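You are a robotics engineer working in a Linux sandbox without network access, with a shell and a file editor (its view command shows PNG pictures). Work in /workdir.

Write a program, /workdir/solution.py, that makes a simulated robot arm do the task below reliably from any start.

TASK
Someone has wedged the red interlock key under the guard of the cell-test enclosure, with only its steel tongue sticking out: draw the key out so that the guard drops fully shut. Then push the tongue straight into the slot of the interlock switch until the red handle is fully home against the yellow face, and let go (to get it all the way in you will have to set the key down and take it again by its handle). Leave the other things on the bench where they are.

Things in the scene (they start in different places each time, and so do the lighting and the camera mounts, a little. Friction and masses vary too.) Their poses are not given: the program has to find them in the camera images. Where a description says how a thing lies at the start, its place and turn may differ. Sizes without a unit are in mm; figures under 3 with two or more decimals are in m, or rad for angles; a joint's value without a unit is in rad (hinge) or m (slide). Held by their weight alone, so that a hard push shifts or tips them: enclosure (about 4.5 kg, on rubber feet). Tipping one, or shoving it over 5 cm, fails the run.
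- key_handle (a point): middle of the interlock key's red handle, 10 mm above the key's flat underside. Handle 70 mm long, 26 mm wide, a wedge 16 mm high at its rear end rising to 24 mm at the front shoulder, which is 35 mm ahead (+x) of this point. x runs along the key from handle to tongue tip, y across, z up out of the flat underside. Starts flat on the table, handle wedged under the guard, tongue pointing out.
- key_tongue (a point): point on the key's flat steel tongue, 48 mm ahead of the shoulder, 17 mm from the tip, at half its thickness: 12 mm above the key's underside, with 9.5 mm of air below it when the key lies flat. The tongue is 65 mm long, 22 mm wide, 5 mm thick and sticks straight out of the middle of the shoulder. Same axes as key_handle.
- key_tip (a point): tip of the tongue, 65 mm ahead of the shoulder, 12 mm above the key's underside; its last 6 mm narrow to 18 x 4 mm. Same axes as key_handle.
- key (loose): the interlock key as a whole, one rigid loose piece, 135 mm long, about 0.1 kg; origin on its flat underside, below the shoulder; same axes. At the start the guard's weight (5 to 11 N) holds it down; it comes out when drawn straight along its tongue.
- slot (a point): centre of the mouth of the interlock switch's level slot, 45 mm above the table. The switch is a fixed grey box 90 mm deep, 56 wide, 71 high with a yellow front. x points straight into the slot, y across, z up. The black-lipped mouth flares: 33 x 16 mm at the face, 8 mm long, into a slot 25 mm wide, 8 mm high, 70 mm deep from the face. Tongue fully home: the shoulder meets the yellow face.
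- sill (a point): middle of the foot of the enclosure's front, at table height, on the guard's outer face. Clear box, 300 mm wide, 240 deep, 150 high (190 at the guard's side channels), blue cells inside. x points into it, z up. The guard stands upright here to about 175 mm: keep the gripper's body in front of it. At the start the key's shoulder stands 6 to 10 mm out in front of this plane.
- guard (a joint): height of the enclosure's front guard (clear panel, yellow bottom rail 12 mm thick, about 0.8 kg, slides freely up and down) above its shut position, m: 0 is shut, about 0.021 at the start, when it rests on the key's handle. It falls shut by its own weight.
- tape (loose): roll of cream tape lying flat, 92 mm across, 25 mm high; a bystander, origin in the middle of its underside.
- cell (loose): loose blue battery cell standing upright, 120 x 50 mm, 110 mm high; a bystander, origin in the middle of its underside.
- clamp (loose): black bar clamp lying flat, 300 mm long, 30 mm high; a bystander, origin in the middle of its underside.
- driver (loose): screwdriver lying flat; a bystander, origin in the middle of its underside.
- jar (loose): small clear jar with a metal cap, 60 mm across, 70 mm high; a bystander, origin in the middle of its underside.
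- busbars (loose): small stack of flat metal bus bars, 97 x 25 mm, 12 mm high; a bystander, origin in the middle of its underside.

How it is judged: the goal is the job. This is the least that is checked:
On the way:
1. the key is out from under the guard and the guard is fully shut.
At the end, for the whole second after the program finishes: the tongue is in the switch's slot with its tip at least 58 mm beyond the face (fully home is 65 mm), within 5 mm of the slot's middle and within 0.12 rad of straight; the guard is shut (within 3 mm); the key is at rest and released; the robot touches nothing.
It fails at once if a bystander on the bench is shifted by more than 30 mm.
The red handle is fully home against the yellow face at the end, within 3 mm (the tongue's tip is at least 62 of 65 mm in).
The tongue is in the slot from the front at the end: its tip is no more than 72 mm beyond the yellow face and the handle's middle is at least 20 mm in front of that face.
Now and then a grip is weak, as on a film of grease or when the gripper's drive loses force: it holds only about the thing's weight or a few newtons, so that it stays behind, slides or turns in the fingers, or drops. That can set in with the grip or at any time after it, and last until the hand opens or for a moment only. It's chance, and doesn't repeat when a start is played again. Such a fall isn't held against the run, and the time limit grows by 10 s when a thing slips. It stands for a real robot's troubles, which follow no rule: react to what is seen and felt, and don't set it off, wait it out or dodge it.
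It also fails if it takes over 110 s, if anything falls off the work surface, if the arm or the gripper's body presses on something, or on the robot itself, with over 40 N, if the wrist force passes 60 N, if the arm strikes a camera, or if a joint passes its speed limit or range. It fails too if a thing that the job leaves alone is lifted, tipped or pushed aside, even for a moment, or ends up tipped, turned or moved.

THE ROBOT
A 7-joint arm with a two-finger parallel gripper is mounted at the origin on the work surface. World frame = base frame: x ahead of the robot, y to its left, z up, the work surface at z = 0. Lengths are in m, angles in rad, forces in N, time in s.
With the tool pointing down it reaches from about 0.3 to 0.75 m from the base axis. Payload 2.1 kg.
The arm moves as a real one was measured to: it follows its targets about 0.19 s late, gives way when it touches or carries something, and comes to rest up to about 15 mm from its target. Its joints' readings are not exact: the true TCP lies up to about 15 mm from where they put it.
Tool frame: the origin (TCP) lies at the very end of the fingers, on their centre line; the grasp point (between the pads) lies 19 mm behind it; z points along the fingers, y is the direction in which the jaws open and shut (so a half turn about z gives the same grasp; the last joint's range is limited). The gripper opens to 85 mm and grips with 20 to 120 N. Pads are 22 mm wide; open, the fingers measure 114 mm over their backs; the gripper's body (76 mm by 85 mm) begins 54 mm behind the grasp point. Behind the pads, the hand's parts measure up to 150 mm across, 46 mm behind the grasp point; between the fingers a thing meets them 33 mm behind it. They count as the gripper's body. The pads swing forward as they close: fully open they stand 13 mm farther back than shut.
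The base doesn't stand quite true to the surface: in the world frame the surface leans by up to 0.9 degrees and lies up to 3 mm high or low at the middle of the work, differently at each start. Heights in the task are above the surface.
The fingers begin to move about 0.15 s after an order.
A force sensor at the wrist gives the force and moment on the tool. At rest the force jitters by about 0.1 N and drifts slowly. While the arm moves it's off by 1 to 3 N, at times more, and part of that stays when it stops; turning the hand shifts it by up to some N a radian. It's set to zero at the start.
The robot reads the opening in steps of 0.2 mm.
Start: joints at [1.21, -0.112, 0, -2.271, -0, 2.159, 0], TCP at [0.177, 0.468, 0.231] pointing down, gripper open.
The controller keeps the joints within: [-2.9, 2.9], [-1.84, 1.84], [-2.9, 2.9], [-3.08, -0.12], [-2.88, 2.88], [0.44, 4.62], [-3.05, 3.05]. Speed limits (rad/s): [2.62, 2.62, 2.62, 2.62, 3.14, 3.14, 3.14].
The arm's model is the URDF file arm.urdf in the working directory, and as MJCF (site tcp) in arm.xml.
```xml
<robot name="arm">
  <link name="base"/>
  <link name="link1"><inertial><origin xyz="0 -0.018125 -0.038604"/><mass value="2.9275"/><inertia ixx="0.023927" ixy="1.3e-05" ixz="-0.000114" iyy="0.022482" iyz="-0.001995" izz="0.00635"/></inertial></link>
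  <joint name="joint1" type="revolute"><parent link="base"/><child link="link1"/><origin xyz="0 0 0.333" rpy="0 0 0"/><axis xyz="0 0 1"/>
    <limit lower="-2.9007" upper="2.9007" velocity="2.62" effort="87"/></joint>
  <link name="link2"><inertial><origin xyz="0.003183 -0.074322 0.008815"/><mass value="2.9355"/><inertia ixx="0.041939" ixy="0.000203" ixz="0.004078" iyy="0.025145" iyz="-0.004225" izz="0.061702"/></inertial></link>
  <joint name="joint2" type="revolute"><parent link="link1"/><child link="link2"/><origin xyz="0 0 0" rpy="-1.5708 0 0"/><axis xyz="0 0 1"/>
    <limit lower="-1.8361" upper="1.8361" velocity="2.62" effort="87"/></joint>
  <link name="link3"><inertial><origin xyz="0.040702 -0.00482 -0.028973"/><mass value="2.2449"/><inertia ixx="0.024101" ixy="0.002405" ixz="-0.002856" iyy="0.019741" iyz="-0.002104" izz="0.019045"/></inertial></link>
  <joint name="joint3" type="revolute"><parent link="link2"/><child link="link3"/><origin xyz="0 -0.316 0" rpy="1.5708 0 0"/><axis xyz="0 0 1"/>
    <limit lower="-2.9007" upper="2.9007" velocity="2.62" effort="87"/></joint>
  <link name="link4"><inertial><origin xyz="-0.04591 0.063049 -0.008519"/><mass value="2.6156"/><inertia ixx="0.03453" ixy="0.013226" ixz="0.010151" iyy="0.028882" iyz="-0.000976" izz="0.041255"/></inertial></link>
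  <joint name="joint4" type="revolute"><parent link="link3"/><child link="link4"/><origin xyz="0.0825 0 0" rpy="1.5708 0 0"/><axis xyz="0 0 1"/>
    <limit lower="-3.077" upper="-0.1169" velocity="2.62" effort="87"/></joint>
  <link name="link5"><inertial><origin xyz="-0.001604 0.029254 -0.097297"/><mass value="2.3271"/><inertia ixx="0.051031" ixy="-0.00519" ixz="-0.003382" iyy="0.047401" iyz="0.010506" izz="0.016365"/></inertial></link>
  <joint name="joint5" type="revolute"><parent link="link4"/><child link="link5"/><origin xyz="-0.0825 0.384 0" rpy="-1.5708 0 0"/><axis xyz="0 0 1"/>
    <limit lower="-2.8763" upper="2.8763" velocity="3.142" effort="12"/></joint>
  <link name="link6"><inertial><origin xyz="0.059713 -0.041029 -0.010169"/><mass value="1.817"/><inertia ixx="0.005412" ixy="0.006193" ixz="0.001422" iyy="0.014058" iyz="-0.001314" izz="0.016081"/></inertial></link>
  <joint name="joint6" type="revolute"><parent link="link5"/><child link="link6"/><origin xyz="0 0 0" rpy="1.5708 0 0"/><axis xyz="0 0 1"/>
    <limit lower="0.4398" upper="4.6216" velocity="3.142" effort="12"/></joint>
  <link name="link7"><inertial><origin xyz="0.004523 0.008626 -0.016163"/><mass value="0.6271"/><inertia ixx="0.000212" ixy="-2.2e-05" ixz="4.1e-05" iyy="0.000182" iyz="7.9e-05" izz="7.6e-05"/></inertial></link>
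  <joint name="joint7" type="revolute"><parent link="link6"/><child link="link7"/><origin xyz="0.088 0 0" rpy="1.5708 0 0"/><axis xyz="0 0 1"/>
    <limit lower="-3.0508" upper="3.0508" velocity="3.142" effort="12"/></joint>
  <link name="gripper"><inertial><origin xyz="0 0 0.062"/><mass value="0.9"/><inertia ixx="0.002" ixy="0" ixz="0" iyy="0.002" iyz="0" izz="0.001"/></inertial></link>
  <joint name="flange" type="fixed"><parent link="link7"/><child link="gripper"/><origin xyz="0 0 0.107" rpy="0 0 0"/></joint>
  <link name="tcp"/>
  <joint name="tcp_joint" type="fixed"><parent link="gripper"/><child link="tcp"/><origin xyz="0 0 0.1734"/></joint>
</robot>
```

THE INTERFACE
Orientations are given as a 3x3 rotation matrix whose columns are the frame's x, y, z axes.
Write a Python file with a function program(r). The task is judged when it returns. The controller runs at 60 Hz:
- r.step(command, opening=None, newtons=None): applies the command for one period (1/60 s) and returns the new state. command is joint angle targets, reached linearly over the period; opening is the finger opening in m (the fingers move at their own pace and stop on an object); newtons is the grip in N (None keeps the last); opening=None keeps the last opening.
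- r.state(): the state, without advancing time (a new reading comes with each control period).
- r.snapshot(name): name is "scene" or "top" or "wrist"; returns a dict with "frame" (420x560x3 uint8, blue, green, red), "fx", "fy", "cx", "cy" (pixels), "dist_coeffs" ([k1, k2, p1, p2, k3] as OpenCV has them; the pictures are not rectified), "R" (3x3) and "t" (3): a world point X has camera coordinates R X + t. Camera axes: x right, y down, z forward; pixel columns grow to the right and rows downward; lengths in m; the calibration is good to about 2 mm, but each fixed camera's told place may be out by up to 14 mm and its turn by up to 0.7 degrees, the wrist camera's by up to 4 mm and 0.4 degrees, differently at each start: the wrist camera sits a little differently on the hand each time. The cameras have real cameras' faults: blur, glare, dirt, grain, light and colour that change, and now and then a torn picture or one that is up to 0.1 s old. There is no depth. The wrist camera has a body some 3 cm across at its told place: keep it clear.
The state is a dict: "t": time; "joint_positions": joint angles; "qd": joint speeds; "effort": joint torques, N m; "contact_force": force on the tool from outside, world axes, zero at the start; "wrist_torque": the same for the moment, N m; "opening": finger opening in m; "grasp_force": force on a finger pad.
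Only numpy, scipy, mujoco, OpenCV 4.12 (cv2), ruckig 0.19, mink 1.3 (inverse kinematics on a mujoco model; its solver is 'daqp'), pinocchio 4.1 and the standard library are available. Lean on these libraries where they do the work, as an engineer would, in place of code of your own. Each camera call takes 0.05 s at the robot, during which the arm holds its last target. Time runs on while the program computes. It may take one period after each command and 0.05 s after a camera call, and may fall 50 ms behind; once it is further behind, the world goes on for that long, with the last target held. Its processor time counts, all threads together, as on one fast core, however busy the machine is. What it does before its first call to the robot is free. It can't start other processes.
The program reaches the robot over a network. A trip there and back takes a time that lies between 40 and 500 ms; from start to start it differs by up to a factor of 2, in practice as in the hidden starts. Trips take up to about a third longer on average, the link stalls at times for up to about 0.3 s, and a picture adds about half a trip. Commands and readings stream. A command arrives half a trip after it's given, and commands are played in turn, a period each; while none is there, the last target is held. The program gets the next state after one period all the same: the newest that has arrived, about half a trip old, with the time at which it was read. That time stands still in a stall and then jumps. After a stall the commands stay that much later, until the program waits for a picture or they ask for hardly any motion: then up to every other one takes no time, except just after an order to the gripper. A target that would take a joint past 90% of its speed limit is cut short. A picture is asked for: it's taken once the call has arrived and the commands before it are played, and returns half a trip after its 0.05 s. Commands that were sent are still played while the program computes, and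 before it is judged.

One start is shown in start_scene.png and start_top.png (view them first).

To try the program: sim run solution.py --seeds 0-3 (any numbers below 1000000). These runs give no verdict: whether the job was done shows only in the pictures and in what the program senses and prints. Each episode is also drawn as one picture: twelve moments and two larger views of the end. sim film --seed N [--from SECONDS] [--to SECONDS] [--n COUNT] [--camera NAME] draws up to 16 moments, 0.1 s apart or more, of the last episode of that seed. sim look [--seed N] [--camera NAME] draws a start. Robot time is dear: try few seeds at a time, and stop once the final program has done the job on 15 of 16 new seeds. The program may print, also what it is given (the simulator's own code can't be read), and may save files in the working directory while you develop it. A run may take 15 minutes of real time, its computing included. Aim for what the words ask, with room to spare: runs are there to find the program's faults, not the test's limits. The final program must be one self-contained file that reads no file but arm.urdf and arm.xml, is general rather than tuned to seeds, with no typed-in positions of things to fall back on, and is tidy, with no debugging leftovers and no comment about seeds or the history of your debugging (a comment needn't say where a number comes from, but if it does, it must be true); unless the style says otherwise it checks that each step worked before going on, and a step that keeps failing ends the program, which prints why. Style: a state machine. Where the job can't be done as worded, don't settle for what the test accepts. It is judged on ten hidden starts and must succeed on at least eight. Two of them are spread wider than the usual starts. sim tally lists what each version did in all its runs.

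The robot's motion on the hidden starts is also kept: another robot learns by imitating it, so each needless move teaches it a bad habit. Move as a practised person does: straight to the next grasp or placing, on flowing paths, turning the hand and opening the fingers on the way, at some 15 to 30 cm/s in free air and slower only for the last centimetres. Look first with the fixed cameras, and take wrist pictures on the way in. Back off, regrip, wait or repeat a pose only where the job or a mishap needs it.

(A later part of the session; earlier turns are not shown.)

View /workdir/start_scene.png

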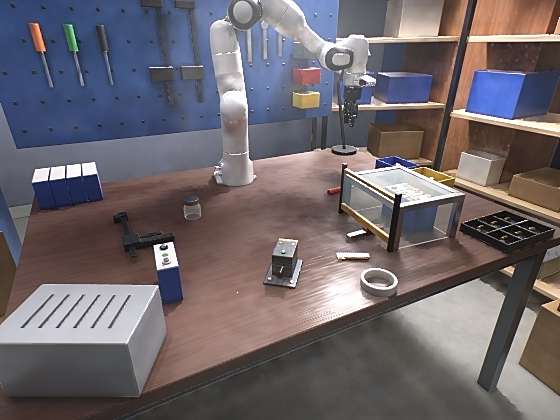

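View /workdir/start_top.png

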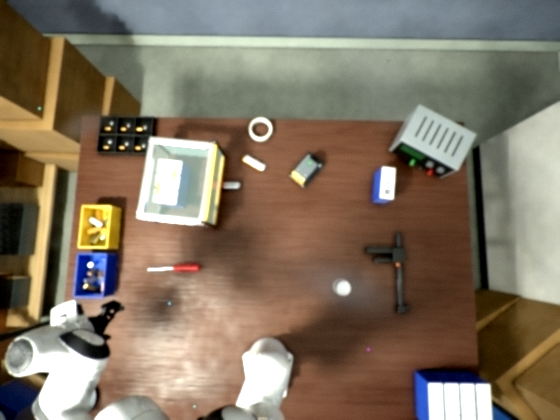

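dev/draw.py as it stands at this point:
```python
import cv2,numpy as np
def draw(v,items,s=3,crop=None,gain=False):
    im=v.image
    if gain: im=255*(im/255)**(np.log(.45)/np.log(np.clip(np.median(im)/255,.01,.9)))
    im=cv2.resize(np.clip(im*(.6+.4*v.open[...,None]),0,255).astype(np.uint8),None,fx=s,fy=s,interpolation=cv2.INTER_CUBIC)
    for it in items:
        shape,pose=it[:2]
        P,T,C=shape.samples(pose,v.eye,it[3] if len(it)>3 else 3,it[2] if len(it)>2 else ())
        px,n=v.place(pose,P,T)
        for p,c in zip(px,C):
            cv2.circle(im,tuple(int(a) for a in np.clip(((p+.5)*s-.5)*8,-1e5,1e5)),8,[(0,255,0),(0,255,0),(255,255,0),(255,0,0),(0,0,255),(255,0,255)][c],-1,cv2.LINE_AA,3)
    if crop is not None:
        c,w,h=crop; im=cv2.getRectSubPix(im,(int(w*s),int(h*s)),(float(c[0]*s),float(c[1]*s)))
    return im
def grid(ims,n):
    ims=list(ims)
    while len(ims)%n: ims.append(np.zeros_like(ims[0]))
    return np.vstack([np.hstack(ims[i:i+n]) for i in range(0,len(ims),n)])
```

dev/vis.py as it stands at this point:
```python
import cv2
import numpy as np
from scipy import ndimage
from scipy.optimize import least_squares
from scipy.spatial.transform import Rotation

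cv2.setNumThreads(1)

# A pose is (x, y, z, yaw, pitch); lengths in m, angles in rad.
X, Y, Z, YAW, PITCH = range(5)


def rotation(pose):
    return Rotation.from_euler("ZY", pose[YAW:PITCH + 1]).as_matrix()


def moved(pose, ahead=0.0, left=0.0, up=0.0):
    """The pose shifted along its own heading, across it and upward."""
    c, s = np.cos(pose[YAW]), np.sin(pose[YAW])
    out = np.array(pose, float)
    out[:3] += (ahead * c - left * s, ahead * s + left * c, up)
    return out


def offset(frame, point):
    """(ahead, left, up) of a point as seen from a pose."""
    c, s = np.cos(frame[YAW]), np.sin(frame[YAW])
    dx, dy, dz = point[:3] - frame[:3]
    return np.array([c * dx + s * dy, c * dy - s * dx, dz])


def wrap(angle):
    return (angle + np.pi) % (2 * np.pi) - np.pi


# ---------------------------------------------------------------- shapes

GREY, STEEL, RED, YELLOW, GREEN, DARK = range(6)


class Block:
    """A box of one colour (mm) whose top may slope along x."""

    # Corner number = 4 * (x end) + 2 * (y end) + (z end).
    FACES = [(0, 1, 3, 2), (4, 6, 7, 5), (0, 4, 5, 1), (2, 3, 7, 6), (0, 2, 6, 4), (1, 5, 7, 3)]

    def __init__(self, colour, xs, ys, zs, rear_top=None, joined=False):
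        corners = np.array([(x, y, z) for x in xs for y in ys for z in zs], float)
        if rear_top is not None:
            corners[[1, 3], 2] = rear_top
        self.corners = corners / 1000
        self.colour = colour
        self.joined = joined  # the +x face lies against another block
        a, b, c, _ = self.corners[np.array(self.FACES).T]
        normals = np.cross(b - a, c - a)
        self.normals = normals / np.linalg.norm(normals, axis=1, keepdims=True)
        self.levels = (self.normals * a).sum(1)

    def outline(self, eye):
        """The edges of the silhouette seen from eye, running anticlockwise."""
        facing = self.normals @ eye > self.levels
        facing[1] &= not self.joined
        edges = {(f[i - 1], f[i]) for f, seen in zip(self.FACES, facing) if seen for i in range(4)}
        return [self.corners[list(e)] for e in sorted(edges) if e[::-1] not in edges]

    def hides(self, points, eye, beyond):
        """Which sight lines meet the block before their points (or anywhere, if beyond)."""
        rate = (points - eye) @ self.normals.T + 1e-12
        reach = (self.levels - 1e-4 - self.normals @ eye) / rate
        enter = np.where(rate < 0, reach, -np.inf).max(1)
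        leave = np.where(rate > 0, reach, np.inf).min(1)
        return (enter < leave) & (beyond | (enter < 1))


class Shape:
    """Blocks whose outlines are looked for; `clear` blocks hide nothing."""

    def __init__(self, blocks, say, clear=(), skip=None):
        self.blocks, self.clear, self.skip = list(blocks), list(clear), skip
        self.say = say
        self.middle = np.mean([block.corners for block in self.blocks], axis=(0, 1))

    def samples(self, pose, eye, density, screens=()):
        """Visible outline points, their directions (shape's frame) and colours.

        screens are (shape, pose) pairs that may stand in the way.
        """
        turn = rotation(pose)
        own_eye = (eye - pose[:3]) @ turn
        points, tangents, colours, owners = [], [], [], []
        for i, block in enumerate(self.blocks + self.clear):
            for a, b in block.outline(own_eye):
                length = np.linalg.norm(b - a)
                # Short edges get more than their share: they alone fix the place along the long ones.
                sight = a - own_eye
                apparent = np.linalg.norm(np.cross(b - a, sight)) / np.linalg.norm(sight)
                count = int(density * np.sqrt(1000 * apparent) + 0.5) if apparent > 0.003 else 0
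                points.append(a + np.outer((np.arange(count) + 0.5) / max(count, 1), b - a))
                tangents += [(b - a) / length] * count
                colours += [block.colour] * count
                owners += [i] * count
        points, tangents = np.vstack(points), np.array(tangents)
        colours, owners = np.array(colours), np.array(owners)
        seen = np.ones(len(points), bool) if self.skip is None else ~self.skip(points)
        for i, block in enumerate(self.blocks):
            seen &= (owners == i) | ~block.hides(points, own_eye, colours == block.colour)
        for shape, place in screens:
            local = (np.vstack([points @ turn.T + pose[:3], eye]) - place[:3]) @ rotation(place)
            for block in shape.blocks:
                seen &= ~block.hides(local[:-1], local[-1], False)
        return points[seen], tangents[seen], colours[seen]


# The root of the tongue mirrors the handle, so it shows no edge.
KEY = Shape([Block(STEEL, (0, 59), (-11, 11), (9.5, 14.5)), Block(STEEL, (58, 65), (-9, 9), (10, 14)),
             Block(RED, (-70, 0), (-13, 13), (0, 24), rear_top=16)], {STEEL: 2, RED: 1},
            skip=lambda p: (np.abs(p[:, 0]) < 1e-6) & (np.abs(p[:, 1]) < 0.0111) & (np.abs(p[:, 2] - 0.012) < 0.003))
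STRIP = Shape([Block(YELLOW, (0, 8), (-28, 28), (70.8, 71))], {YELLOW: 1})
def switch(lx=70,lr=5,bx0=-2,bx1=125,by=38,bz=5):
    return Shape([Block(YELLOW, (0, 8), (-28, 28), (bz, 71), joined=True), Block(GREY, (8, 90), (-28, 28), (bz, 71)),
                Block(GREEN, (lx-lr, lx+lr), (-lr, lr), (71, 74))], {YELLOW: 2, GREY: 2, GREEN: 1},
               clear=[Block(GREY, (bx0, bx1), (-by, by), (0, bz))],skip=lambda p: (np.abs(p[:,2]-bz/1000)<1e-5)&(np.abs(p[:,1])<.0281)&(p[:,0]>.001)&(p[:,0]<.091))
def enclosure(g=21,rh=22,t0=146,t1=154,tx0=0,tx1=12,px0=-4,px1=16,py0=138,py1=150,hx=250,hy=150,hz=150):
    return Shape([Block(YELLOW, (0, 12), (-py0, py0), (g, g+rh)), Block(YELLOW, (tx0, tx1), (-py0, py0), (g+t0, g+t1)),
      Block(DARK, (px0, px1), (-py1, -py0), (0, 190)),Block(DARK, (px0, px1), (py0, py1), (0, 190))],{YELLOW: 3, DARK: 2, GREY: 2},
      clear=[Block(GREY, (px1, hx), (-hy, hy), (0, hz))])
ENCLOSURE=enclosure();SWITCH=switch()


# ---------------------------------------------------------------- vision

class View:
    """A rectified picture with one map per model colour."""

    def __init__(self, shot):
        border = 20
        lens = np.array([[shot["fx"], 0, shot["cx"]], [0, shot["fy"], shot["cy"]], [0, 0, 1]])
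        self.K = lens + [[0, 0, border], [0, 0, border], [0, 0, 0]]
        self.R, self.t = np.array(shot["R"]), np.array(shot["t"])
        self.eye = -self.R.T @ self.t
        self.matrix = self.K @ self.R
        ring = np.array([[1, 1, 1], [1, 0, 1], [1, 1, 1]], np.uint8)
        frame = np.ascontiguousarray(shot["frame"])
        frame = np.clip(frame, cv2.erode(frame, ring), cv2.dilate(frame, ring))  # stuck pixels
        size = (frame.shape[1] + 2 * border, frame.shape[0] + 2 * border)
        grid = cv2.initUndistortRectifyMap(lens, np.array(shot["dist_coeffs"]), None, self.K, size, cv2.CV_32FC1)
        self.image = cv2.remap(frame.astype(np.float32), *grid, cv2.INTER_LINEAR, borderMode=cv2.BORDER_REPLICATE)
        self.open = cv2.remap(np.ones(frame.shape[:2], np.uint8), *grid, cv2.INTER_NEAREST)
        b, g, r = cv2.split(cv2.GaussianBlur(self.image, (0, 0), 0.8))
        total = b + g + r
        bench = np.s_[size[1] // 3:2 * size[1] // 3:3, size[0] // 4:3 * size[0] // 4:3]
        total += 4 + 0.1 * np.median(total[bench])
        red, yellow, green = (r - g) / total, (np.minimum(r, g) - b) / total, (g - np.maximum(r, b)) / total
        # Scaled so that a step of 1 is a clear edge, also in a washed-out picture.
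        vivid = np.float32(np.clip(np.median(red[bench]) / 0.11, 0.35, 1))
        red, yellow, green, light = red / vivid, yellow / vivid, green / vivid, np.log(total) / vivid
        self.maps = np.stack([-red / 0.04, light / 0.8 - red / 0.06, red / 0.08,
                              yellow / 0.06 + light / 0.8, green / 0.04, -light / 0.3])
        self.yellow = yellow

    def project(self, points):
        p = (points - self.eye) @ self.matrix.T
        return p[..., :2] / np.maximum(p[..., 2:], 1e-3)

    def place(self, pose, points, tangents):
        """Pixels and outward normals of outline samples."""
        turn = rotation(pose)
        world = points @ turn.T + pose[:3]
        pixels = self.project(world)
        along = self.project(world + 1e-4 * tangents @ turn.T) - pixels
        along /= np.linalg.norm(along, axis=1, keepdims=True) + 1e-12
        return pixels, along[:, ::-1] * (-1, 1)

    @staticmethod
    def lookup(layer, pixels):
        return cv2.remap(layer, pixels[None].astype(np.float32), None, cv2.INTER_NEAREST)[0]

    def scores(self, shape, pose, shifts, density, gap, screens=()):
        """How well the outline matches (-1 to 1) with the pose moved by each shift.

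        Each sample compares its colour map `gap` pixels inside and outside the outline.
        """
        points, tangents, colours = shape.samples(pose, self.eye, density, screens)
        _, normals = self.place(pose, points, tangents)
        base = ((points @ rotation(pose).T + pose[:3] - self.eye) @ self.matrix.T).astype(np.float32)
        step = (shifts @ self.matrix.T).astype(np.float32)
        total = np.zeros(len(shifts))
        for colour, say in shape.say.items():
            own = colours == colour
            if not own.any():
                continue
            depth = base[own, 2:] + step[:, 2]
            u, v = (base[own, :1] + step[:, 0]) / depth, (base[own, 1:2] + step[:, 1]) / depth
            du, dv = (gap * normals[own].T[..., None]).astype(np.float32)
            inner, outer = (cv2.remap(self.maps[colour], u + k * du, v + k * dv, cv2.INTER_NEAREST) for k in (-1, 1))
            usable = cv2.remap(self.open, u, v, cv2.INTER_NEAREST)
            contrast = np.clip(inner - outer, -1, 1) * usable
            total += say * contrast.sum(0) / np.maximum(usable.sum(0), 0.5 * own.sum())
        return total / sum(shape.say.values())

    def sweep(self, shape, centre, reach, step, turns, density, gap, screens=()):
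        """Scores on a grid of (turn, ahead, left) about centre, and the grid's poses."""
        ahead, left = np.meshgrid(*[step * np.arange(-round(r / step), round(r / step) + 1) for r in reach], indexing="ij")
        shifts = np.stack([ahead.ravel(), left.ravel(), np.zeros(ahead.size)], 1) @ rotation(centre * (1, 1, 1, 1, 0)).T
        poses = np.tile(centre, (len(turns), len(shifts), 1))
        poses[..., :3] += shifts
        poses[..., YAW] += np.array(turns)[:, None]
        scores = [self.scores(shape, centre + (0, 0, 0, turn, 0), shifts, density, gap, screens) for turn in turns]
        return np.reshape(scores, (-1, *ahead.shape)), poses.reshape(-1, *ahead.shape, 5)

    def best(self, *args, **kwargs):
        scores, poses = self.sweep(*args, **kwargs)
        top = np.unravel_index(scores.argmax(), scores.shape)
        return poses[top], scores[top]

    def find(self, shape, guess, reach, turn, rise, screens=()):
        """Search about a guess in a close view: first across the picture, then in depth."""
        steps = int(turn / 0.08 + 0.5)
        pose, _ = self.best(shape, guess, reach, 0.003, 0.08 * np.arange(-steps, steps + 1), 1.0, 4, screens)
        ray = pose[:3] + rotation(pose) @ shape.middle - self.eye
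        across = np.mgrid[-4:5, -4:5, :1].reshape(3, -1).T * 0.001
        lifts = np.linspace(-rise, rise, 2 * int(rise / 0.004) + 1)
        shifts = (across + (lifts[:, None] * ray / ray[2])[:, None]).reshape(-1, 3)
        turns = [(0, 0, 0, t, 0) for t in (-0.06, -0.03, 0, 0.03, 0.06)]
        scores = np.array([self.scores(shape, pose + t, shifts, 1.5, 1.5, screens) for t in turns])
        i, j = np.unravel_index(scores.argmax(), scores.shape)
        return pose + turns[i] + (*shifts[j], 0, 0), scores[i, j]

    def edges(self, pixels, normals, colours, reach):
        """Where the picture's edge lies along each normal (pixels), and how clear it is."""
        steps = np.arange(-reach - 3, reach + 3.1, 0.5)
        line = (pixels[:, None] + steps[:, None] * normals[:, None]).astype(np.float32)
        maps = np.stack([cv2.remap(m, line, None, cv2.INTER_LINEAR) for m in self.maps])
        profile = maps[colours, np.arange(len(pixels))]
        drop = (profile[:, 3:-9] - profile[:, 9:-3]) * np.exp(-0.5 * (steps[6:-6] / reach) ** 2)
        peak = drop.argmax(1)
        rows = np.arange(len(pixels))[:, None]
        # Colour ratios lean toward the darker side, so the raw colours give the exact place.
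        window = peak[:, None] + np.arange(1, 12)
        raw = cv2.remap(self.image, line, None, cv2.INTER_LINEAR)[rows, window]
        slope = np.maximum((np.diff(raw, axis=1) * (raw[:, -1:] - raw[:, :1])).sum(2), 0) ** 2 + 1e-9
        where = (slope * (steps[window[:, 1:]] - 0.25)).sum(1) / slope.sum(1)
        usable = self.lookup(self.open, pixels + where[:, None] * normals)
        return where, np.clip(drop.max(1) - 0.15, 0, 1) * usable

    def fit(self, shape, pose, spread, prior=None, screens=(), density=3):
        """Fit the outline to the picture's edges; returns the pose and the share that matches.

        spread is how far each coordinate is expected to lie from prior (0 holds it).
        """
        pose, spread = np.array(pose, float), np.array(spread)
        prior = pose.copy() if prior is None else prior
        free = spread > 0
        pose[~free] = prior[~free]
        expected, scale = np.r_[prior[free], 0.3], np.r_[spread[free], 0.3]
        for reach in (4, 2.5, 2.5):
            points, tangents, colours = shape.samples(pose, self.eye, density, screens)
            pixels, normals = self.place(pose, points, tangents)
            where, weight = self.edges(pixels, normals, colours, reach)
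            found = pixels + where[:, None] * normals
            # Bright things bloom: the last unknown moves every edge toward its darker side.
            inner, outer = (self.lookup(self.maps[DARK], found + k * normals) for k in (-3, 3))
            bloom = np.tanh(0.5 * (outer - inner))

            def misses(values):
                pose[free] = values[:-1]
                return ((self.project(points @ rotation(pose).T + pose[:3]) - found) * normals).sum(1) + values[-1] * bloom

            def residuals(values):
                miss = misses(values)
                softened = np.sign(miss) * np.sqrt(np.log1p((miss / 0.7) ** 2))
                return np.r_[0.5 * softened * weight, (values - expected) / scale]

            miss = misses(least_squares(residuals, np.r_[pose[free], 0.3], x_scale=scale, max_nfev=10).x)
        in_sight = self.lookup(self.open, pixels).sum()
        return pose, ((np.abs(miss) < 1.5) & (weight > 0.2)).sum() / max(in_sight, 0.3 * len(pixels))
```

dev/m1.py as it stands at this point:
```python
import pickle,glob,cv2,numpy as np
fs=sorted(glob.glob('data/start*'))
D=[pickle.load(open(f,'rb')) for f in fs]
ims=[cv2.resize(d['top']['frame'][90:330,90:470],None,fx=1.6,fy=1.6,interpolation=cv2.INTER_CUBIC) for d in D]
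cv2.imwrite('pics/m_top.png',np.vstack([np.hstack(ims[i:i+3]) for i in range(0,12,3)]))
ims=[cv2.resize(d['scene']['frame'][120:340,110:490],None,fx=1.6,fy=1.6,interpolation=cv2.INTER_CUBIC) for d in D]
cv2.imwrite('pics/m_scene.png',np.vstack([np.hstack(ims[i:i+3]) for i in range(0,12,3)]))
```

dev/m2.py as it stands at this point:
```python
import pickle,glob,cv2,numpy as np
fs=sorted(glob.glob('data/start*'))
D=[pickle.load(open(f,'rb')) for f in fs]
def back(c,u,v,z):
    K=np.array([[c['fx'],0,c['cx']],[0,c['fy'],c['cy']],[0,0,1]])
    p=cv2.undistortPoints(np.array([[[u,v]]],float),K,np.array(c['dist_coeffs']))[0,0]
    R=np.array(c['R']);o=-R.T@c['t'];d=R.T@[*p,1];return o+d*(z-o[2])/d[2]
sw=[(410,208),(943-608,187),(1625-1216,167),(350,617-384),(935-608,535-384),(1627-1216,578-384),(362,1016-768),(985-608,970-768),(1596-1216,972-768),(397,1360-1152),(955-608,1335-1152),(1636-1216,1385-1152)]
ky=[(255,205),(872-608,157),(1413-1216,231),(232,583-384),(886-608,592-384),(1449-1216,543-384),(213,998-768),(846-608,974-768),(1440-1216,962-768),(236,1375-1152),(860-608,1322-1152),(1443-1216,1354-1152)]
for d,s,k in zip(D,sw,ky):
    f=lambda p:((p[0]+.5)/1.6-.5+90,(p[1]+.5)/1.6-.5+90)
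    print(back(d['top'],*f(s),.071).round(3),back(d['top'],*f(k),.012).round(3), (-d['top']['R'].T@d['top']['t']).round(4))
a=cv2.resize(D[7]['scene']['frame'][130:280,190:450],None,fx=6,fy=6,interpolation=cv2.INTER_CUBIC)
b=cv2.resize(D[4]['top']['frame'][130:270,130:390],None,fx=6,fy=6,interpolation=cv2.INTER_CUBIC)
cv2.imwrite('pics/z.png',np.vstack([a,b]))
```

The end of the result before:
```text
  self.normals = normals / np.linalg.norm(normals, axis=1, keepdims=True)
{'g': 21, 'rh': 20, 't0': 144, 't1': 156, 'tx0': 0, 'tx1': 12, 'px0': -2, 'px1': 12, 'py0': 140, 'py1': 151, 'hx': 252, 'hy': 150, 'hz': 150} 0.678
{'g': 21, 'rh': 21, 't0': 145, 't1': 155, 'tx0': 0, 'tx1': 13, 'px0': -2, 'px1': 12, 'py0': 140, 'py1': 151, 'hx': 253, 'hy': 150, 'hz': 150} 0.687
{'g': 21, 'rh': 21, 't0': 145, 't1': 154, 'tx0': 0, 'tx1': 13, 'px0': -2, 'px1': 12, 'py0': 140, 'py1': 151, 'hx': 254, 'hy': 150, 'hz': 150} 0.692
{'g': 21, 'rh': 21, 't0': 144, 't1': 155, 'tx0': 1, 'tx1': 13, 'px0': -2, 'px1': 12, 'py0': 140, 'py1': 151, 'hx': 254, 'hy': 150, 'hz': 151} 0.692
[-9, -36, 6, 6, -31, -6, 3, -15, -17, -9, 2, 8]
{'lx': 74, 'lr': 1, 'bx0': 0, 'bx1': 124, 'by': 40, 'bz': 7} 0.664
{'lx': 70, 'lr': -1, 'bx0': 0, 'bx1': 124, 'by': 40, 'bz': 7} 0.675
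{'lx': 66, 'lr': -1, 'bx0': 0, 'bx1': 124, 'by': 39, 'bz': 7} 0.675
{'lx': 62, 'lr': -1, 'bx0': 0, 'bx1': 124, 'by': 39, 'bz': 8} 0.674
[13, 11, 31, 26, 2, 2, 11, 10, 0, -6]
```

```bash
cd /workdir; python - <<'E'
s=open('dev/vis.py').read()
a=s.index("def switch(lx");b=s.index("# ---------------------------------------------------------------- vision")
s=s[:a]+'''SWITCH = Shape([Block(YELLOW, (0, 8), (-28, 28), (6, 71), joined=True), Block(GREY, (8, 90), (-28, 28), (6, 71)),
                Block(GREEN, (63, 73), (-5, 5), (71, 74))], {YELLOW: 2, GREY: 2, GREEN: 1},
               clear=[Block(GREY, (0, 124), (-40, 40), (0, 6))],
               skip=lambda p: (np.abs(p[:, 2] - 0.006) < 1e-5) & (np.abs(p[:, 1]) < 0.029) & (p[:, 0] < 0.091))


def guard_rails(lift):
    """The guard's bottom and top rails, lift mm above shut."""
    return [Block(YELLOW, (0, 12), (-140, 140), (lift + low, lift + high)) for low, high in ((0, 21), (144, 155))]


ENCLOSURE = Shape(guard_rails(21) + [Block(DARK, (-2, 12), ys, (0, 190)) for ys in ((-151, -140), (140, 151))],
                  {YELLOW: 3, DARK: 2, GREY: 2}, clear=[Block(GREY, (12, 253), (-150, 150), (0, 150))])


'''+s[b:]
s+='''

def candidates(view, shape, turns, step):
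    """The best few distinct poses anywhere within the arm's reach."""
    spots = np.mgrid[0.2:0.9:step, -0.55:0.55:step, :1].reshape(3, -1).T
    # Both things have a yellow bar on top of their origin: only the yellowest spots are tried.
    bar = max((b for b in shape.blocks if b.colour == YELLOW), key=lambda b: b.corners[1, 2])
    ridge = cv2.morphologyEx(view.yellow, cv2.MORPH_TOPHAT, np.ones((11, 11)))
    hint = view.lookup(cv2.dilate(cv2.blur(ridge, (3, 3)), np.ones((5, 5))), view.project(spots + (0, 0, bar.corners[1, 2])))
    spots = spots[hint > np.quantile(hint, 0.8)]
    centre = np.array([0.55, 0, 0])
    scores = np.array([view.scores(shape, np.r_[centre, turn, 0], spots - centre, 0.6, 2.2) for turn in turns])
    best, found = scores.max(0), []
    for _ in range(3):
        i = best.argmax()
        found.append(np.r_[spots[i], turns[scores[:, i].argmax()], 0])
        best[np.linalg.norm(spots - spots[i], axis=1) < 0.06] = -1
    return found


def survey(views, shape, turns, step):
    """Each fixed camera's pose and score for the candidate that they best agree on."""
    def seen(view, pose):
        return view.best(shape, pose, (0.045, 0.045), 0.005, (-0.07, 0, 0.07), 0.8, 2)

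    distinct = []
    for pose in (p for view in views for p in candidates(view, shape, turns, step)):
        if all(np.linalg.norm((pose - other) * (1, 1, 1, 0.2, 0)) > 0.03 for other in distinct):
            distinct.append(pose)
    allr = sorted(([seen(view, pose) for view in views] for pose in distinct), key=lambda found: -sum(s for _, s in found))
    agreed = allr[0]
    survey.rival = max([sum(s for _,s in f) for f in allr if np.linalg.norm(f[0][0][:2]-agreed[0][0][:2])>.09],default=0)
    return [(view.fit(shape, pose, (0.01, 0.01, 0, 0.1, 0), density=1.5)[0], score) for view, (pose, score) in zip(views, agreed)]


def wedged_key(view, sill):
    """The key's pose under the guard of an enclosure that the same view shows at sill."""
    middle = moved(sill, -0.008) - (0, 0, 0, np.pi, 0)
    return view.best(TONGUE, middle, (0.008, 0.12), 0.002, (-0.1, 0, 0.1), 1.5, 2)

TONGUE = Shape([Block(STEEL, (0, 65), (-11, 11), (9.5, 14.5))], {STEEL: 1})
'''
open('dev/vis.py','w').write(s)
E
cat > dev/starts.py <<'E'
import pickle,glob,cv2,numpy as np
def load():
    D=[pickle.load(open(f,'rb')) for f in sorted(glob.glob('data/start*'))]
    nom={}
    from scipy.spatial.transform import Rotation
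    for cam in('top','scene'):
        R=Rotation.from_matrix([d[cam]['R'] for d in D]).mean().as_matrix();o=np.mean([-d[cam]['R'].T@d[cam]['t'] for d in D],0)
        nom[cam]=dict(D[0][cam],R=R,t=-R@o)
    out=[(i,d) for i,d in enumerate(D)]
    # the looks come without calibration: register them on the fixed background
    try: out+=pickle.load(open('data/looks.pkl','rb'))
    except FileNotFoundError:
        L=[]
        for s in range(100,160):
            L.append((s,{c:dict(nom[c],frame=cv2.imread(f'looks/{c}_{s}.png')) for c in nom}))
        out+=L
    return out
E
cat > dev/t4.py <<'E'
import sys,time;sys.path.insert(0,'dev')
from vis import *;from draw import *;import starts
np.set_printoptions(precision=0,suppress=True,linewidth=170)
ims=[]
for i,d in starts.load():
    t=time.process_time();V=[View(d[c]) for c in('top','scene')]
    E=survey(V,ENCLOSURE,np.arange(0,np.pi,.09),.01);re=survey.rival
    S=survey(V,SWITCH,np.arange(-2.2,1.3,.16),.007);rs=survey.rival
    K=[wedged_key(v,e[0]) for v,e in zip(V,E)]
    f=lambda E:'%s %s %.2f %.2f'%(E[0][0][[0,1,3]]*1e3,(E[1][0]-E[0][0])[[0,1,3]]*1e3,E[0][1],E[1][1])
    print(i,f(E),'r%.2f |'%re,f(S),'r%.2f |'%rs,[(round(offset(e[0],k[0])[1]*1e3),round(k[1].item(),2)) for e,k in zip(E,K)],round(time.process_time()-t,2))
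    ims.append(draw(V[0],[(ENCLOSURE,E[0][0],(),.7),(SWITCH,S[0][0],(),.7),(TONGUE,K[0][0],(),.5)],1,((300,215),260,150),True))
cv2.imwrite('pics/z.png',grid(ims,8))
E
python dev/t4.py
```

```text
0 [ 586.  138. 1408.] [-27.  12.   0.] 0.66 0.78 r0.46 | [ 524. -301. -807.] [ -1.   8. -11.] 0.93 0.76 r0.90 | [(26, 1.0), (18, 0.99)] 2.16
1 [ 641.  137. 1748.] [ 19. -26.  -9.] 0.66 0.76 r0.72 | [ 570.  -99. -963.] [ 20. -24.  44.] 0.88 0.74 r1.07 | [(-8, 1.0), (-6, 1.0)] 2.05
2 [ 537.  274. 1350.] [-61.  33.  47.] 0.63 0.49 r0.68 | [ 631. -303. -330.] [-33.   9. -40.] 0.89 0.71 r1.00 | [(42, 0.96), (42, 1.0)] 2.0
3 [ 523.  224. 1610.] [  9.  -4. -25.] 0.67 0.73 r0.63 | [ 447. -145. -822.] [ 16.   6. -11.] 0.87 0.61 r0.84 | [(-6, 1.0), (-12, 1.0)] 1.78
4 [ 536.  109. 1392.] [-29.  13.  16.] 0.70 0.90 r0.43 | [ 677.  -80. -870.] [-17.   7. -10.] 0.85 0.69 r0.99 | [(-12, 1.0), (-2, 1.0)] 1.64
5 [ 649.  197. 1476.] [-13.   1.  21.] 0.70 0.80 r0.69 | [ 542. -311. -808.] [  8. -11. -37.] 0.96 0.71 r1.18 | [(-4, 1.0), (-12, 1.0)] 1.72
6 [ 496.  240. 1525.] [-11.   9.   9.] 0.93 0.84 r0.69 | [  436.  -194. -1239.] [-14.  11. 144.] 0.68 0.38 r0.97 | [(16, 1.0), (16, 1.0)] 1.62
7 [ 571.  203. 1467.] [-28.  33.  -5.] 0.86 0.85 r1.01 | [  545.  -200. -1020.] [-17.  20. -35.] 0.91 0.77 r0.81 | [(32, 1.0), (38, 1.0)] 1.63
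8 [ 540.  200. 1679.] [ 45. -22. -44.] 0.86 0.78 r0.78 | [  544.  -247. -1164.] [21.  8.  2.] 0.88 0.60 r0.94 | [(-10, 1.0), (6, 0.99)] 1.61
9 [ 549.  203. 1668.] [-30.  -2.  36.] 0.47 0.75 r0.73 | [  542.  -266. -1308.] [-19.  -9.  31.] 0.64 0.83 r0.97 | [(44, 1.0), (48, 0.98)] 1.58
10 [ 570.  158. 1423.] [-8. 22.  6.] 0.65 0.82 r0.53 | [ 569. -145. -690.] [ 3.  8. 18.] 0.70 0.72 r0.87 | [(-40, 1.0), (-38, 1.0)] 1.75
11 [ 596.  229. 1393.] [  9. -13.  -5.] 0.61 0.76 r0.45 | [591. 337. 629.] [45. -7. 60.] 0.43 0.51 r0.93 | [(44, 1.0), (48, 1.0)] 2.32
100 [ 597.  179. 1424.] [ 40. -50. -70.] 0.79 0.66 r0.50 | [ 653. -137. -611.] [ 13. -30.  31.] 0.92 0.62 r0.98 | [(6, 1.0), (18, 0.96)] 1.95
101 [ 523.   68. 1599.] [ 38. -16. -72.] 0.45 0.73 r0.52 | [ 617. -285. -787.] [ -3.  20. -39.] 0.87 0.81 r1.10 | [(38, 1.0), (52, 1.0)] 2.15
102 [ 460.  163. 1517.] [ 27. -46. -48.] 0.89 0.67 r0.67 | [ 640. -267. -417.] [  5. -31.  -9.] 0.85 0.61 r1.00 | [(-2, 1.0), (8, 0.99)] 1.91
103 [ 504.  299. 1742.] [ 19. -48. -67.] 0.72 0.81 r0.54 | [ 616. -239. -830.] [-15. -20.  11.] 0.91 0.55 r1.07 | [(-40, 1.0), (-34, 1.0)] 1.95
104 [ 565.  173. 1425.] [-43.   6. -10.] 0.80 0.90 r0.66 | [ 622. -253. -450.] [-33.  -5. -41.] 0.94 0.68 r0.84 | [(22, 1.0), (26, 1.0)] 2.19
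105 [ 536.  102. 1574.] [ 35.   8. -44.] 0.57 0.78 r0.66 | [  616.  -202. -1135.] [21. 20. 47.] 0.86 0.85 r0.96 | [(-34, 1.0), (-24, 1.0)] 2.14
106 [ 560.  145. 1591.] [ -3.  11. -26.] 0.74 0.80 r0.72 | [ 469. -139. -259.] [-13.  11.  37.] 0.87 0.64 r0.94 | [(-34, 1.0), (-38, 1.0)] 1.89
107 [ 587.  158. 1667.] [-34.  -8.  30.] 0.64 0.85 r0.51 | [  672.  -203. -1275.] [-26. -16.  33.] 0.78 0.56 r0.92 | [(-46, 1.0), (-50, 1.0)] 2.15
108 [ 595.   93. 1484.] [25. 11. -8.] 0.52 0.90 r0.49 | [ 542. -318. -830.] [ 24.  26. -85.] 0.91 0.86 r0.79 | [(-48, 1.0), (-44, 1.0)] 2.25
109 [ 561.  307. 1490.] [-12.  -3. -20.] 0.73 0.85 r0.93 | [ 684.  -87. -606.] [-10.  -3.  12.] 0.84 0.66 r0.94 | [(-30, 1.0), (-36, 1.0)] 1.96
110 [ 538.  265. 1579.] [ 23.   2. -17.] 0.85 0.81 r0.47 | [  494.  -220. -1210.] [23. 19. 17.] 0.75 0.51 r0.86 | [(36, 1.0), (44, 0.97)] 2.19
111 [ 551.  182. 1653.] [ 25.  -0. -60.] 0.74 0.80 r0.81 | [  489.  -146. -1202.] [  9.   7. -29.] 0.84 0.70 r0.99 | [(-42, 1.0), (-38, 0.98)] 1.98
112 [ 472.  261. 1364.] [-36.  26. -12.] 0.88 0.87 r0.71 | [ 642. -296. -235.] [-36.  16. -23.] 0.92 0.57 r0.94 | [(-6, 1.0), (0, 1.0)] 2.15
113 [ 550.  164. 1621.] [ 52. -13.  -1.] 0.77 0.42 r0.61 | [ 546. -228. -990.] [ 14.  23. -36.] 0.83 0.57 r1.13 | [(56, 1.0), (46, 0.95)] 1.62
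114 [ 513.  167. 1622.] [-13.  -7.  14.] 0.58 0.77 r0.64 | [ 525. -199. -720.] [ 2.  2. 23.] 0.83 0.75 r1.00 | [(12, 1.0), (4, 1.0)] 1.67
115 [ 594.  139. 1714.] [ -2. -28.  -4.] 0.58 0.74 r0.64 | [ 670. -177. -782.] [ -1.  -8. -21.] 0.90 0.83 r0.93 | [(-42, 1.0), (-44, 1.0)] 1.72
116 [ 678.  200. 1753.] [ -7. -20. -39.] 0.50 0.81 r0.00 | [ 646. -224. -176.] [-46.   3. -94.] 0.91 0.57 r0.90 | [(8, 1.0), (10, 1.0)] 1.96
117 [ 529.  196. 1521.] [ 54. -21. -42.] 0.78 0.67 r0.76 | [  566.  -176. -1272.] [ 34.   4. -52.] 0.76 0.85 r1.18 | [(-20, 1.0), (-20, 1.0)] 2.13
118 [ 561.   70. 1517.] [ -3.  33. -97.] 0.50 0.78 r0.54 | [ 641. -156. -517.] [-19.  24. -85.] 0.74 0.42 r0.88 | [(-44, 1.0), (-38, 1.0)] 1.97
119 [ 657.  131. 1493.] [ -2.  21. -21.] 0.63 0.83 r0.51 | [ 573. -265. -335.] [-14.  34. -16.] 0.66 0.79 r0.99 | [(-32, 1.0), (-32, 1.0)] 1.87
120 [ 616.  153. 1648.] [-21.  16.   7.] 0.66 0.88 r0.42 | [ 558. -275. -865.] [ -9.   6. -60.] 0.87 0.86 r0.94 | [(8, 1.0), (-2, 1.0)] 1.78
121 [ 624.   98. 1615.] [ 44. -18. -68.] 0.62 0.80 r0.91 | [ 405.  -84. -221.] [ 27.   3. -69.] 0.92 0.68 r0.98 | [(34, 1.0), (28, 1.0)] 1.84
122 [ 498.  229. 1486.] [  9.  34. -64.] 0.86 0.83 r0.51 | [ 672. -188. -615.] [-11.  21. -20.] 0.93 0.76 r0.90 | [(-4, 1.0), (-2, 1.0)] 1.94
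123 [ 487.  120. 1449.] [  3. -20.  36.] 0.72 0.76 r0.61 | [ 486. -218. -341.] [ 20. -14. -26.] 0.85 0.87 r0.89 | [(30, 1.0), (20, 0.99)] 1.77
124 [ 633.  120. 1669.] [-17.  44.  14.] 0.53 0.84 r0.00 | [ 555. -296. -203.] [-9. 43. 11.] 0.69 0.63 r0.97 | [(42, 1.0), (40, 1.0)] 1.96
125 [ 540.   80. 1473.] [ 30.  -2. -59.] 0.46 0.73 r0.77 | [  463.  -132. -1035.] [ 24.  12. -28.] 0.85 0.82 r1.13 | [(24, 1.0), (30, 1.0)] 2.13
126 [ 633.  235. 1771.] [-17.  14. -13.] 0.73 0.84 r0.64 | [  548.  -151. -1169.] [-37.  11. -45.] 0.76 0.78 r0.81 | [(-48, 1.0), (-42, 0.98)] 1.73
127 [ 521.  205. 1733.] [ 48. -30. -52.] 0.78 0.74 r0.85 | [ 568. -176. -239.] [ 43. -11. -24.] 0.95 0.80 r1.09 | [(6, 1.0), (6, 0.97)] 1.93
128 [ 710.   90. 1542.] [-46.  19. -21.] 0.57 0.88 r0.33 | [ 628. -156. -390.] [-44.  15. -38.] 0.86 0.91 r1.11 | [(6, 1.0), (6, 1.0)] 1.9
129 [ 574.   84. 1756.] [  58.  -25. -108.] 0.63 0.62 r0.83 | [  620.  -222. -1256.] [ 26.   7. -17.] 0.92 0.90 r1.00 | [(32, 1.0), (34, 0.97)] 2.17
130 [ 621.   97. 1514.] [ 22.  -3. -20.] 0.63 0.80 r0.52 | [ 530. -283. -509.] [  2.  -1. -72.] 0.89 0.79 r1.00 | [(-8, 1.0), (-10, 1.0)] 1.62
131 [ 640.  160. 1576.] [-12.  -8.  23.] 0.70 0.64 r0.55 | [ 674. -269. -822.] [-6. 17.  8.] 0.86 0.73 r0.93 | [(-28, 1.0), (-28, 1.0)] 1.72
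132 [ 596.  307. 1731.] [-13.   6.  13.] 0.48 0.86 r0.49 | [  446.  -151. -1053.] [-12.   7. -82.] 0.89 0.82 r0.77 | [(14, 0.99), (2, 0.99)] 1.89
133 [ 549.  277. 1624.] [ 66.  14. -85.] 0.89 0.49 r1.00 | [ 493. -238. -987.] [  39.   29. -120.] 0.90 0.84 r1.01 | [(-22, 0.97), (-26, 0.98)] 1.62
134 [ 502.  107. 1700.] [ 30. -33. -68.] 0.52 0.75 r0.62 | [  572.  -196. -1253.] [  8. -17. -29.] 0.88 0.86 r0.92 | [(24, 1.0), (34, 0.95)] 2.22
135 [ 625.  164. 1774.] [  0. -19. -16.] 0.57 0.64 r0.51 | [  504.  -286. -1175.] [22. -7. 12.] 0.88 0.81 r0.95 | [(-30, 1.0), (-26, 1.0)] 2.12
136 [ 472.  131. 1546.] [ 50. -40. -82.] 0.59 0.62 r0.59 | [  688.  -182. -1139.] [-11.  -3.  -2.] 0.80 0.58 r1.11 | [(0, 1.0), (20, 0.98)] 2.12
137 [ 502.  125. 1643.] [-18.  32. -16.] 0.74 0.84 r0.54 | [ 602. -315. -396.] [ -9.  20. -27.] 0.87 0.70 r0.84 | [(-4, 1.0), (2, 0.98)] 2.17
138 [ 625.  226. 1758.] [  0. -23.  -8.] 0.64 0.72 r0.44 | [  685.  -201. -1101.] [  3. -20.  32.] 0.83 0.87 r0.79 | [(6, 1.0), (-4, 0.98)] 2.26
139 [ 550.  145. 1382.] [-23.   7.  -2.] 0.73 0.79 r0.31 | [  674.  -239. -1177.] [-14.   3.  13.] 0.80 0.85 r0.96 | [(-42, 1.0), (-44, 1.0)] 2.06
140 [ 636.   84. 1437.] [-8. 14. 39.] 0.37 0.89 r0.66 | [  652.  -256. -1298.] [-6. -8. 47.] 0.88 0.73 r0.91 | [(0, 0.93), (2, 1.0)] 1.8
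141 [ 583.  116. 1465.] [ 30. -17. -33.] 0.68 0.75 r0.43 | [  637.  -226. -1222.] [20. -1. 25.] 0.80 0.84 r1.09 | [(12, 1.0), (20, 1.0)] 1.98
142 [ 565.  229. 1768.] [ 30. -45. -69.] 0.73 0.67 r0.65 | [  518.  -199. -1090.] [ 30. -11.   8.] 0.80 0.93 r1.03 | [(44, 1.0), (40, 1.0)] 1.61
143 [ 642.   86. 1624.] [-33.  27.  27.] 0.48 0.88 r0.49 | [ 467. -267. -910.] [-26.  29.  -1.] 0.84 0.83 r1.07 | [(38, 1.0), (38, 1.0)] 2.01
144 [ 614.  176. 1433.] [ 13. -31. -18.] 0.63 0.85 r0.49 | [  524.  -230. -1102.] [  8. -17. -56.] 0.85 0.74 r1.00 | [(-42, 1.0), (-50, 1.0)] 1.74
145 [ 656.   62. 1466.] [ 34.  -9. -43.] 0.59 0.80 r0.84 | [ 484. -319. -961.] [ 23.  12. -52.] 0.90 0.84 r0.96 | [(22, 1.0), (14, 1.0)] 1.82
146 [ 517.  244. 1479.] [-38.  17.  57.] 0.62 0.81 r0.66 | [  531.  -129. -1156.] [-31.  23.  20.] 0.77 0.45 r0.84 | [(-40, 1.0), (-44, 1.0)] 1.64
147 [ 572.  157. 1602.] [ 55. -30. -12.] 0.69 0.51 r0.69 | [  478.  -206. -1271.] [ 40.  -7. -44.] 0.87 0.84 r1.01 | [(-24, 1.0), (-22, 0.99)] 1.48
148 [ 516.  233. 1669.] [ 58. -12. -47.] 0.81 0.34 r0.94 | [ 448. -240. -167.] [ 32.  10. -39.] 0.87 0.62 r0.98 | [(44, 1.0), (40, 0.98)] 1.66
149 [ 493.  240. 1654.] [ 34.  18. -60.] 0.86 0.85 r0.56 | [ 602. -273. -272.] [ -6.  31. -34.] 0.81 0.65 r1.00 | [(-36, 1.0), (-24, 0.95)] 1.64
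150 [ 623.  126. 1486.] [-30.   8.  -4.] 0.64 0.76 r0.62 | [ 465. -226. -282.] [-46.  16. -21.] 0.93 0.65 r0.92 | [(28, 1.0), (32, 1.0)] 1.54
151 [ 468.   98. 1622.] [15. 18. -3.] 0.50 0.83 r0.42 | [ 442. -243. -638.] [ 20.  11. -74.] 0.90 0.70 r0.90 | [(-8, 1.0), (-8, 1.0)] 1.81
152 [ 528.  240. 1617.] [ 21. -17. -40.] 0.93 0.82 r0.63 | [ 677. -154. -398.] [ -5.  -4. -31.] 0.78 0.62 r1.00 | [(28, 1.0), (32, 1.0)] 1.66
153 [ 558.  265. 1703.] [ 49. -51. -73.] 0.73 0.65 r0.61 | [  603.  -186. -1232.] [ 35. -16. -46.] 0.93 0.79 r0.98 | [(46, 1.0), (48, 1.0)] 1.41
154 [ 479.  110. 1437.] [  2. -15.  12.] 0.47 0.87 r0.48 | [ 528. -234. -348.] [ 19. -16.  -6.] 0.86 0.72 r0.97 | [(-46, 1.0), (-50, 1.0)] 1.66
155 [ 551.  272. 1626.] [ 12. -21.  19.] 0.84 0.35 r0.70 | [  611.  -218. -1223.] [ 60. -25.  13.] 0.84 0.76 r1.13 | [(22, 1.0), (98, 0.24)] 1.66
156 [ 444.  211. 1428.] [ 10.  32. -59.] 0.82 0.82 r0.54 | [  593.  -229. -1155.] [-13.  12.  -6.] 0.84 0.78 r0.76 | [(22, 1.0), (34, 0.95)] 2.01
157 [ 508.  110. 1449.] [ 20. -24. -16.] 0.56 0.78 r0.21 | [ 697. -130. -873.] [ 13. -20.  19.] 0.74 0.71 r1.07 | [(38, 1.0), (38, 1.0)] 2.01
158 [ 538.  174. 1607.] [ 26. -36. -22.] 0.61 0.78 r0.61 | [ 533. -211. -700.] [  3. -17. -70.] 0.88 0.65 r0.96 | [(48, 1.0), (52, 0.96)] 1.54
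159 [ 507.  120. 1501.] [ 44.  21. -35.] 0.74 0.69 r0.48 | [  569.  -246. -1126.] [ 41.  28. -37.] 0.89 0.79 r0.92 | [(-14, 1.0), (-20, 0.97)] 1.41
```

```bash
cd /workdir; cat > dev/t5.py <<'E'
import sys,time;sys.path.insert(0,'dev')
from vis import *;from draw import *;import starts,cProfile,pstats
np.set_printoptions(precision=0,suppress=True,linewidth=170)
D=dict(starts.load());ims=[]
for i,g in((11,(.449,-.307,0,-.55,0)),(6,(.436,-.194,0,-1.27,0))):
    for c in('top','scene'):
        v=View(D[i][c]);p,s=v.best(SWITCH,np.array(g),(.04,.04),.003,np.arange(-.2,.21,.05),1,2);print(i,c,p*1e3,s)
        cc=v.project(moved(p,.04,0,.04)[:3])
        ims.append(draw(v,[],6,(cc,70,60)));ims.append(draw(v,[(SWITCH,p,(),1)],6,(cc,70,60)))
        for ch in(GREY,YELLOW):
            m=cv2.getRectSubPix(v.maps[ch],(70,60),tuple(map(float,cc)));m=np.clip(128+40*(m-np.median(m)),0,255).astype(np.uint8)
            ims.append(cv2.cvtColor(cv2.resize(m,None,fx=6,fy=6),cv2.COLOR_GRAY2BGR))
cv2.imwrite('pics/z.png',grid(ims,4))
def f():
    V=[View(D[3][c]) for c in('top','scene')]
    E=survey(V,ENCLOSURE,np.arange(0,np.pi,.09),.01)
    S=survey(V,SWITCH,np.arange(-2.2,1.3,.16),.007)
cProfile.run('f()','/tmp/p');pstats.Stats('/tmp/p').sort_stats('cumtime').print_stats(18)
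E
python dev/t5.py
```

View /workdir/pics/z.png

```text
11 top [ 467. -318.    0. -700.    0.] 0.4559683089786105
11 scene [ 448. -331.    0. -400.    0.] 0.4788545498650195
6 top [  439.  -193.     0. -1270.     0.] 0.881337457322805
6 scene [  430.  -186.     0. -1320.     0.] 0.4655170197525774
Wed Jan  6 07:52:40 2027    /tmp/p

         705870 function calls (700130 primitive calls) in 1.740 seconds

   Ordered by: cumulative time
   List reduced from 297 to 18 due to restriction <18>

   ncalls  tottime  percall  cumtime  percall filename:lineno(function)
        1    0.000    0.000    1.740    1.740 {built-in method builtins.exec}
        1    0.000    0.000    1.740    1.740 <string>:1(<module>)
        1    0.000    0.000    1.740    1.740 /workdir/dev/t5.py:14(f)
        2    0.000    0.000    1.706    0.853 /workdir/dev/vis.py:301(survey)
      180    0.212    0.001    1.427    0.008 /workdir/dev/vis.py:182(scores)
       14    0.000    0.000    1.098    0.078 /workdir/dev/vis.py:307(<genexpr>)
        4    0.008    0.002    1.098    0.274 /workdir/dev/vis.py:283(candidates)
      192    0.170    0.001    0.858    0.004 /workdir/dev/vis.py:83(samples)
16566/10980    0.012    0.000    0.381    0.000 {built-in method builtins.sorted}
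       13    0.000    0.000    0.372    0.029 /workdir/dev/vis.py:310(<genexpr>)
       22    0.000    0.000    0.372    0.017 /workdir/dev/vis.py:303(seen)
       22    0.000    0.000    0.372    0.017 /workdir/dev/vis.py:215(best)
       22    0.003    0.000    0.372    0.017 /workdir/dev/vis.py:205(sweep)
     1620    0.089    0.000    0.242    0.000 /workdir/dev/vis.py:199(<genexpr>)
        4    0.001    0.000    0.235    0.059 /workdir/dev/vis.py:250(fit)
     1752    0.221    0.000    0.221    0.000 {remap}
```

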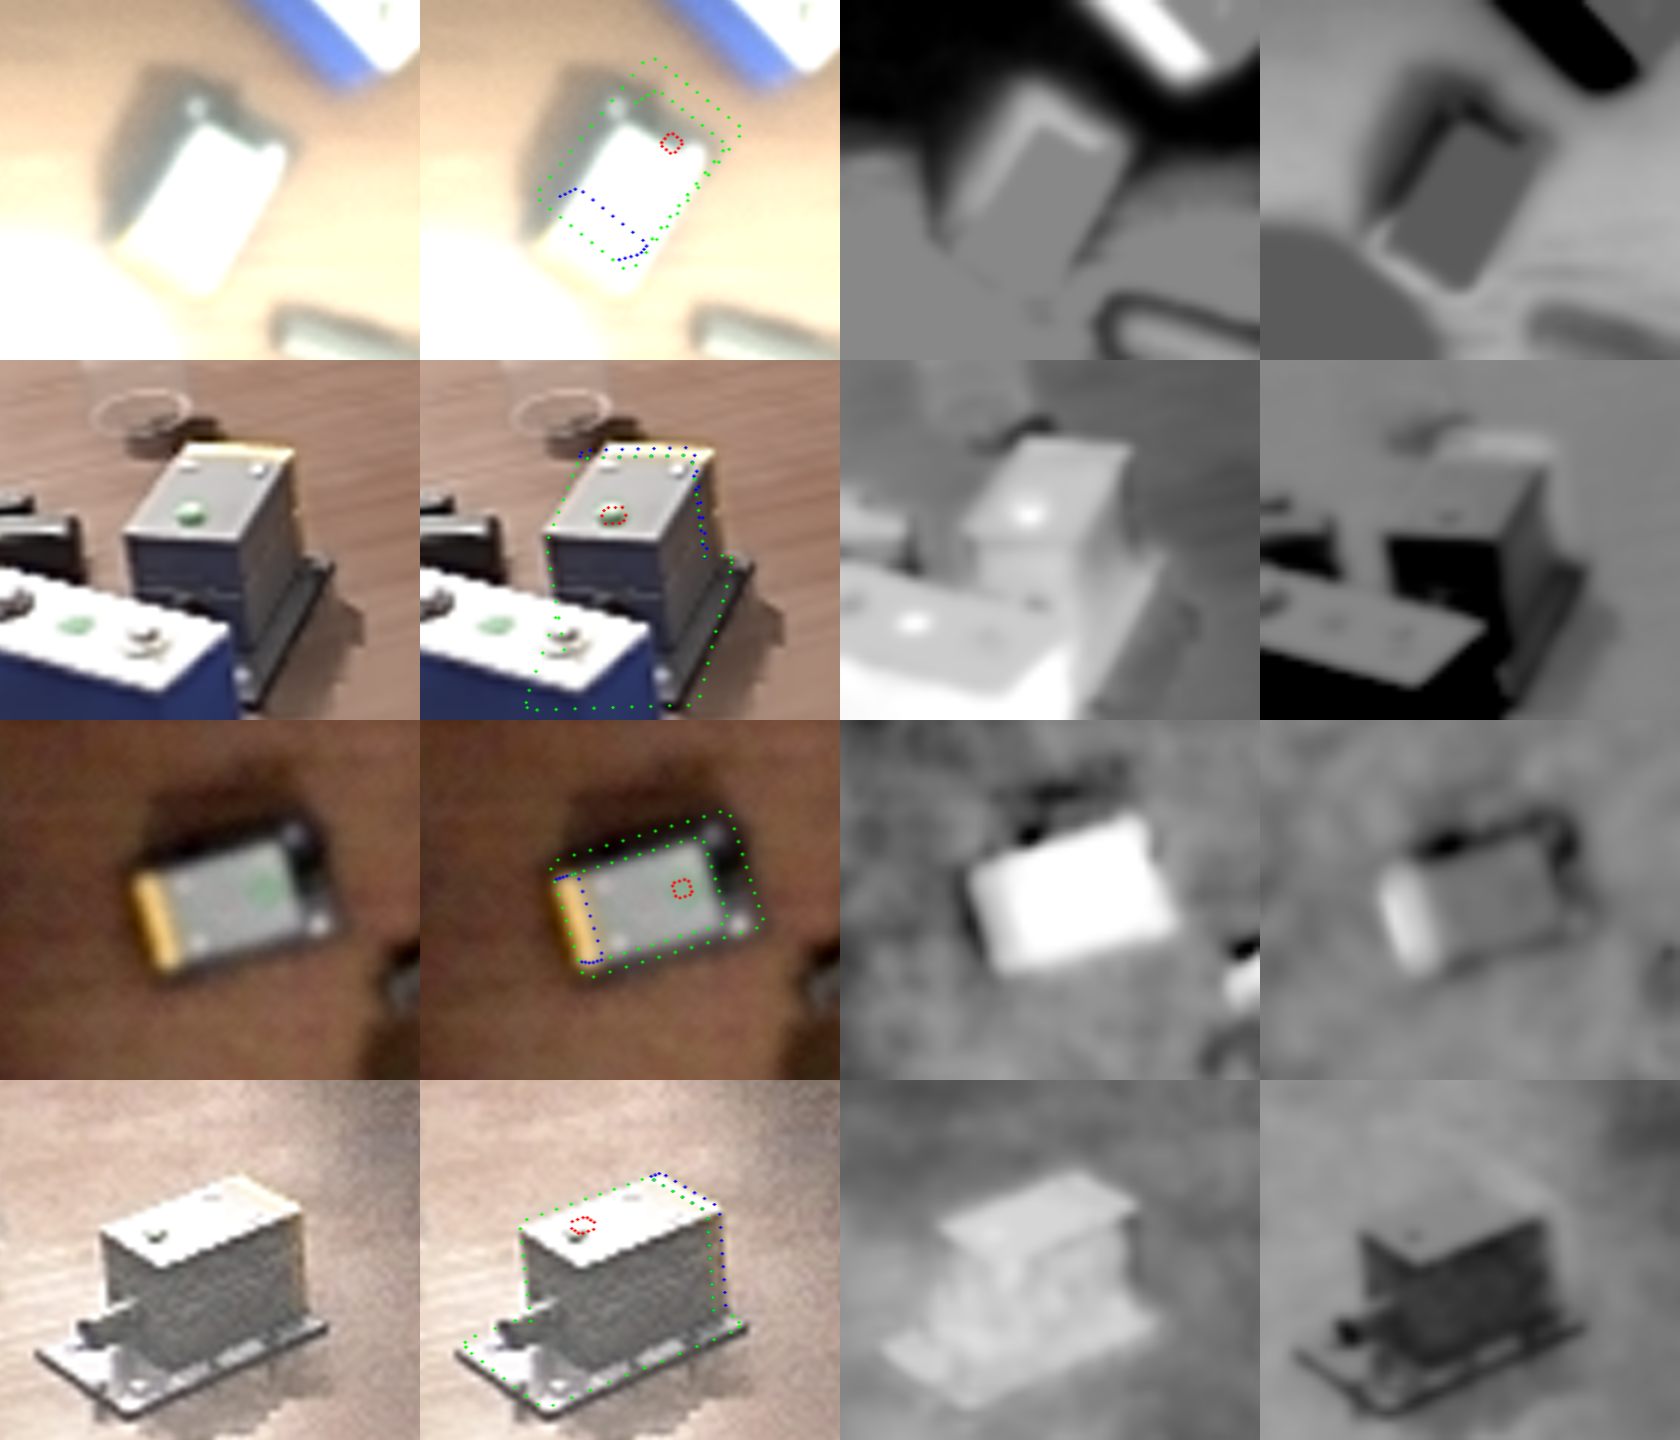

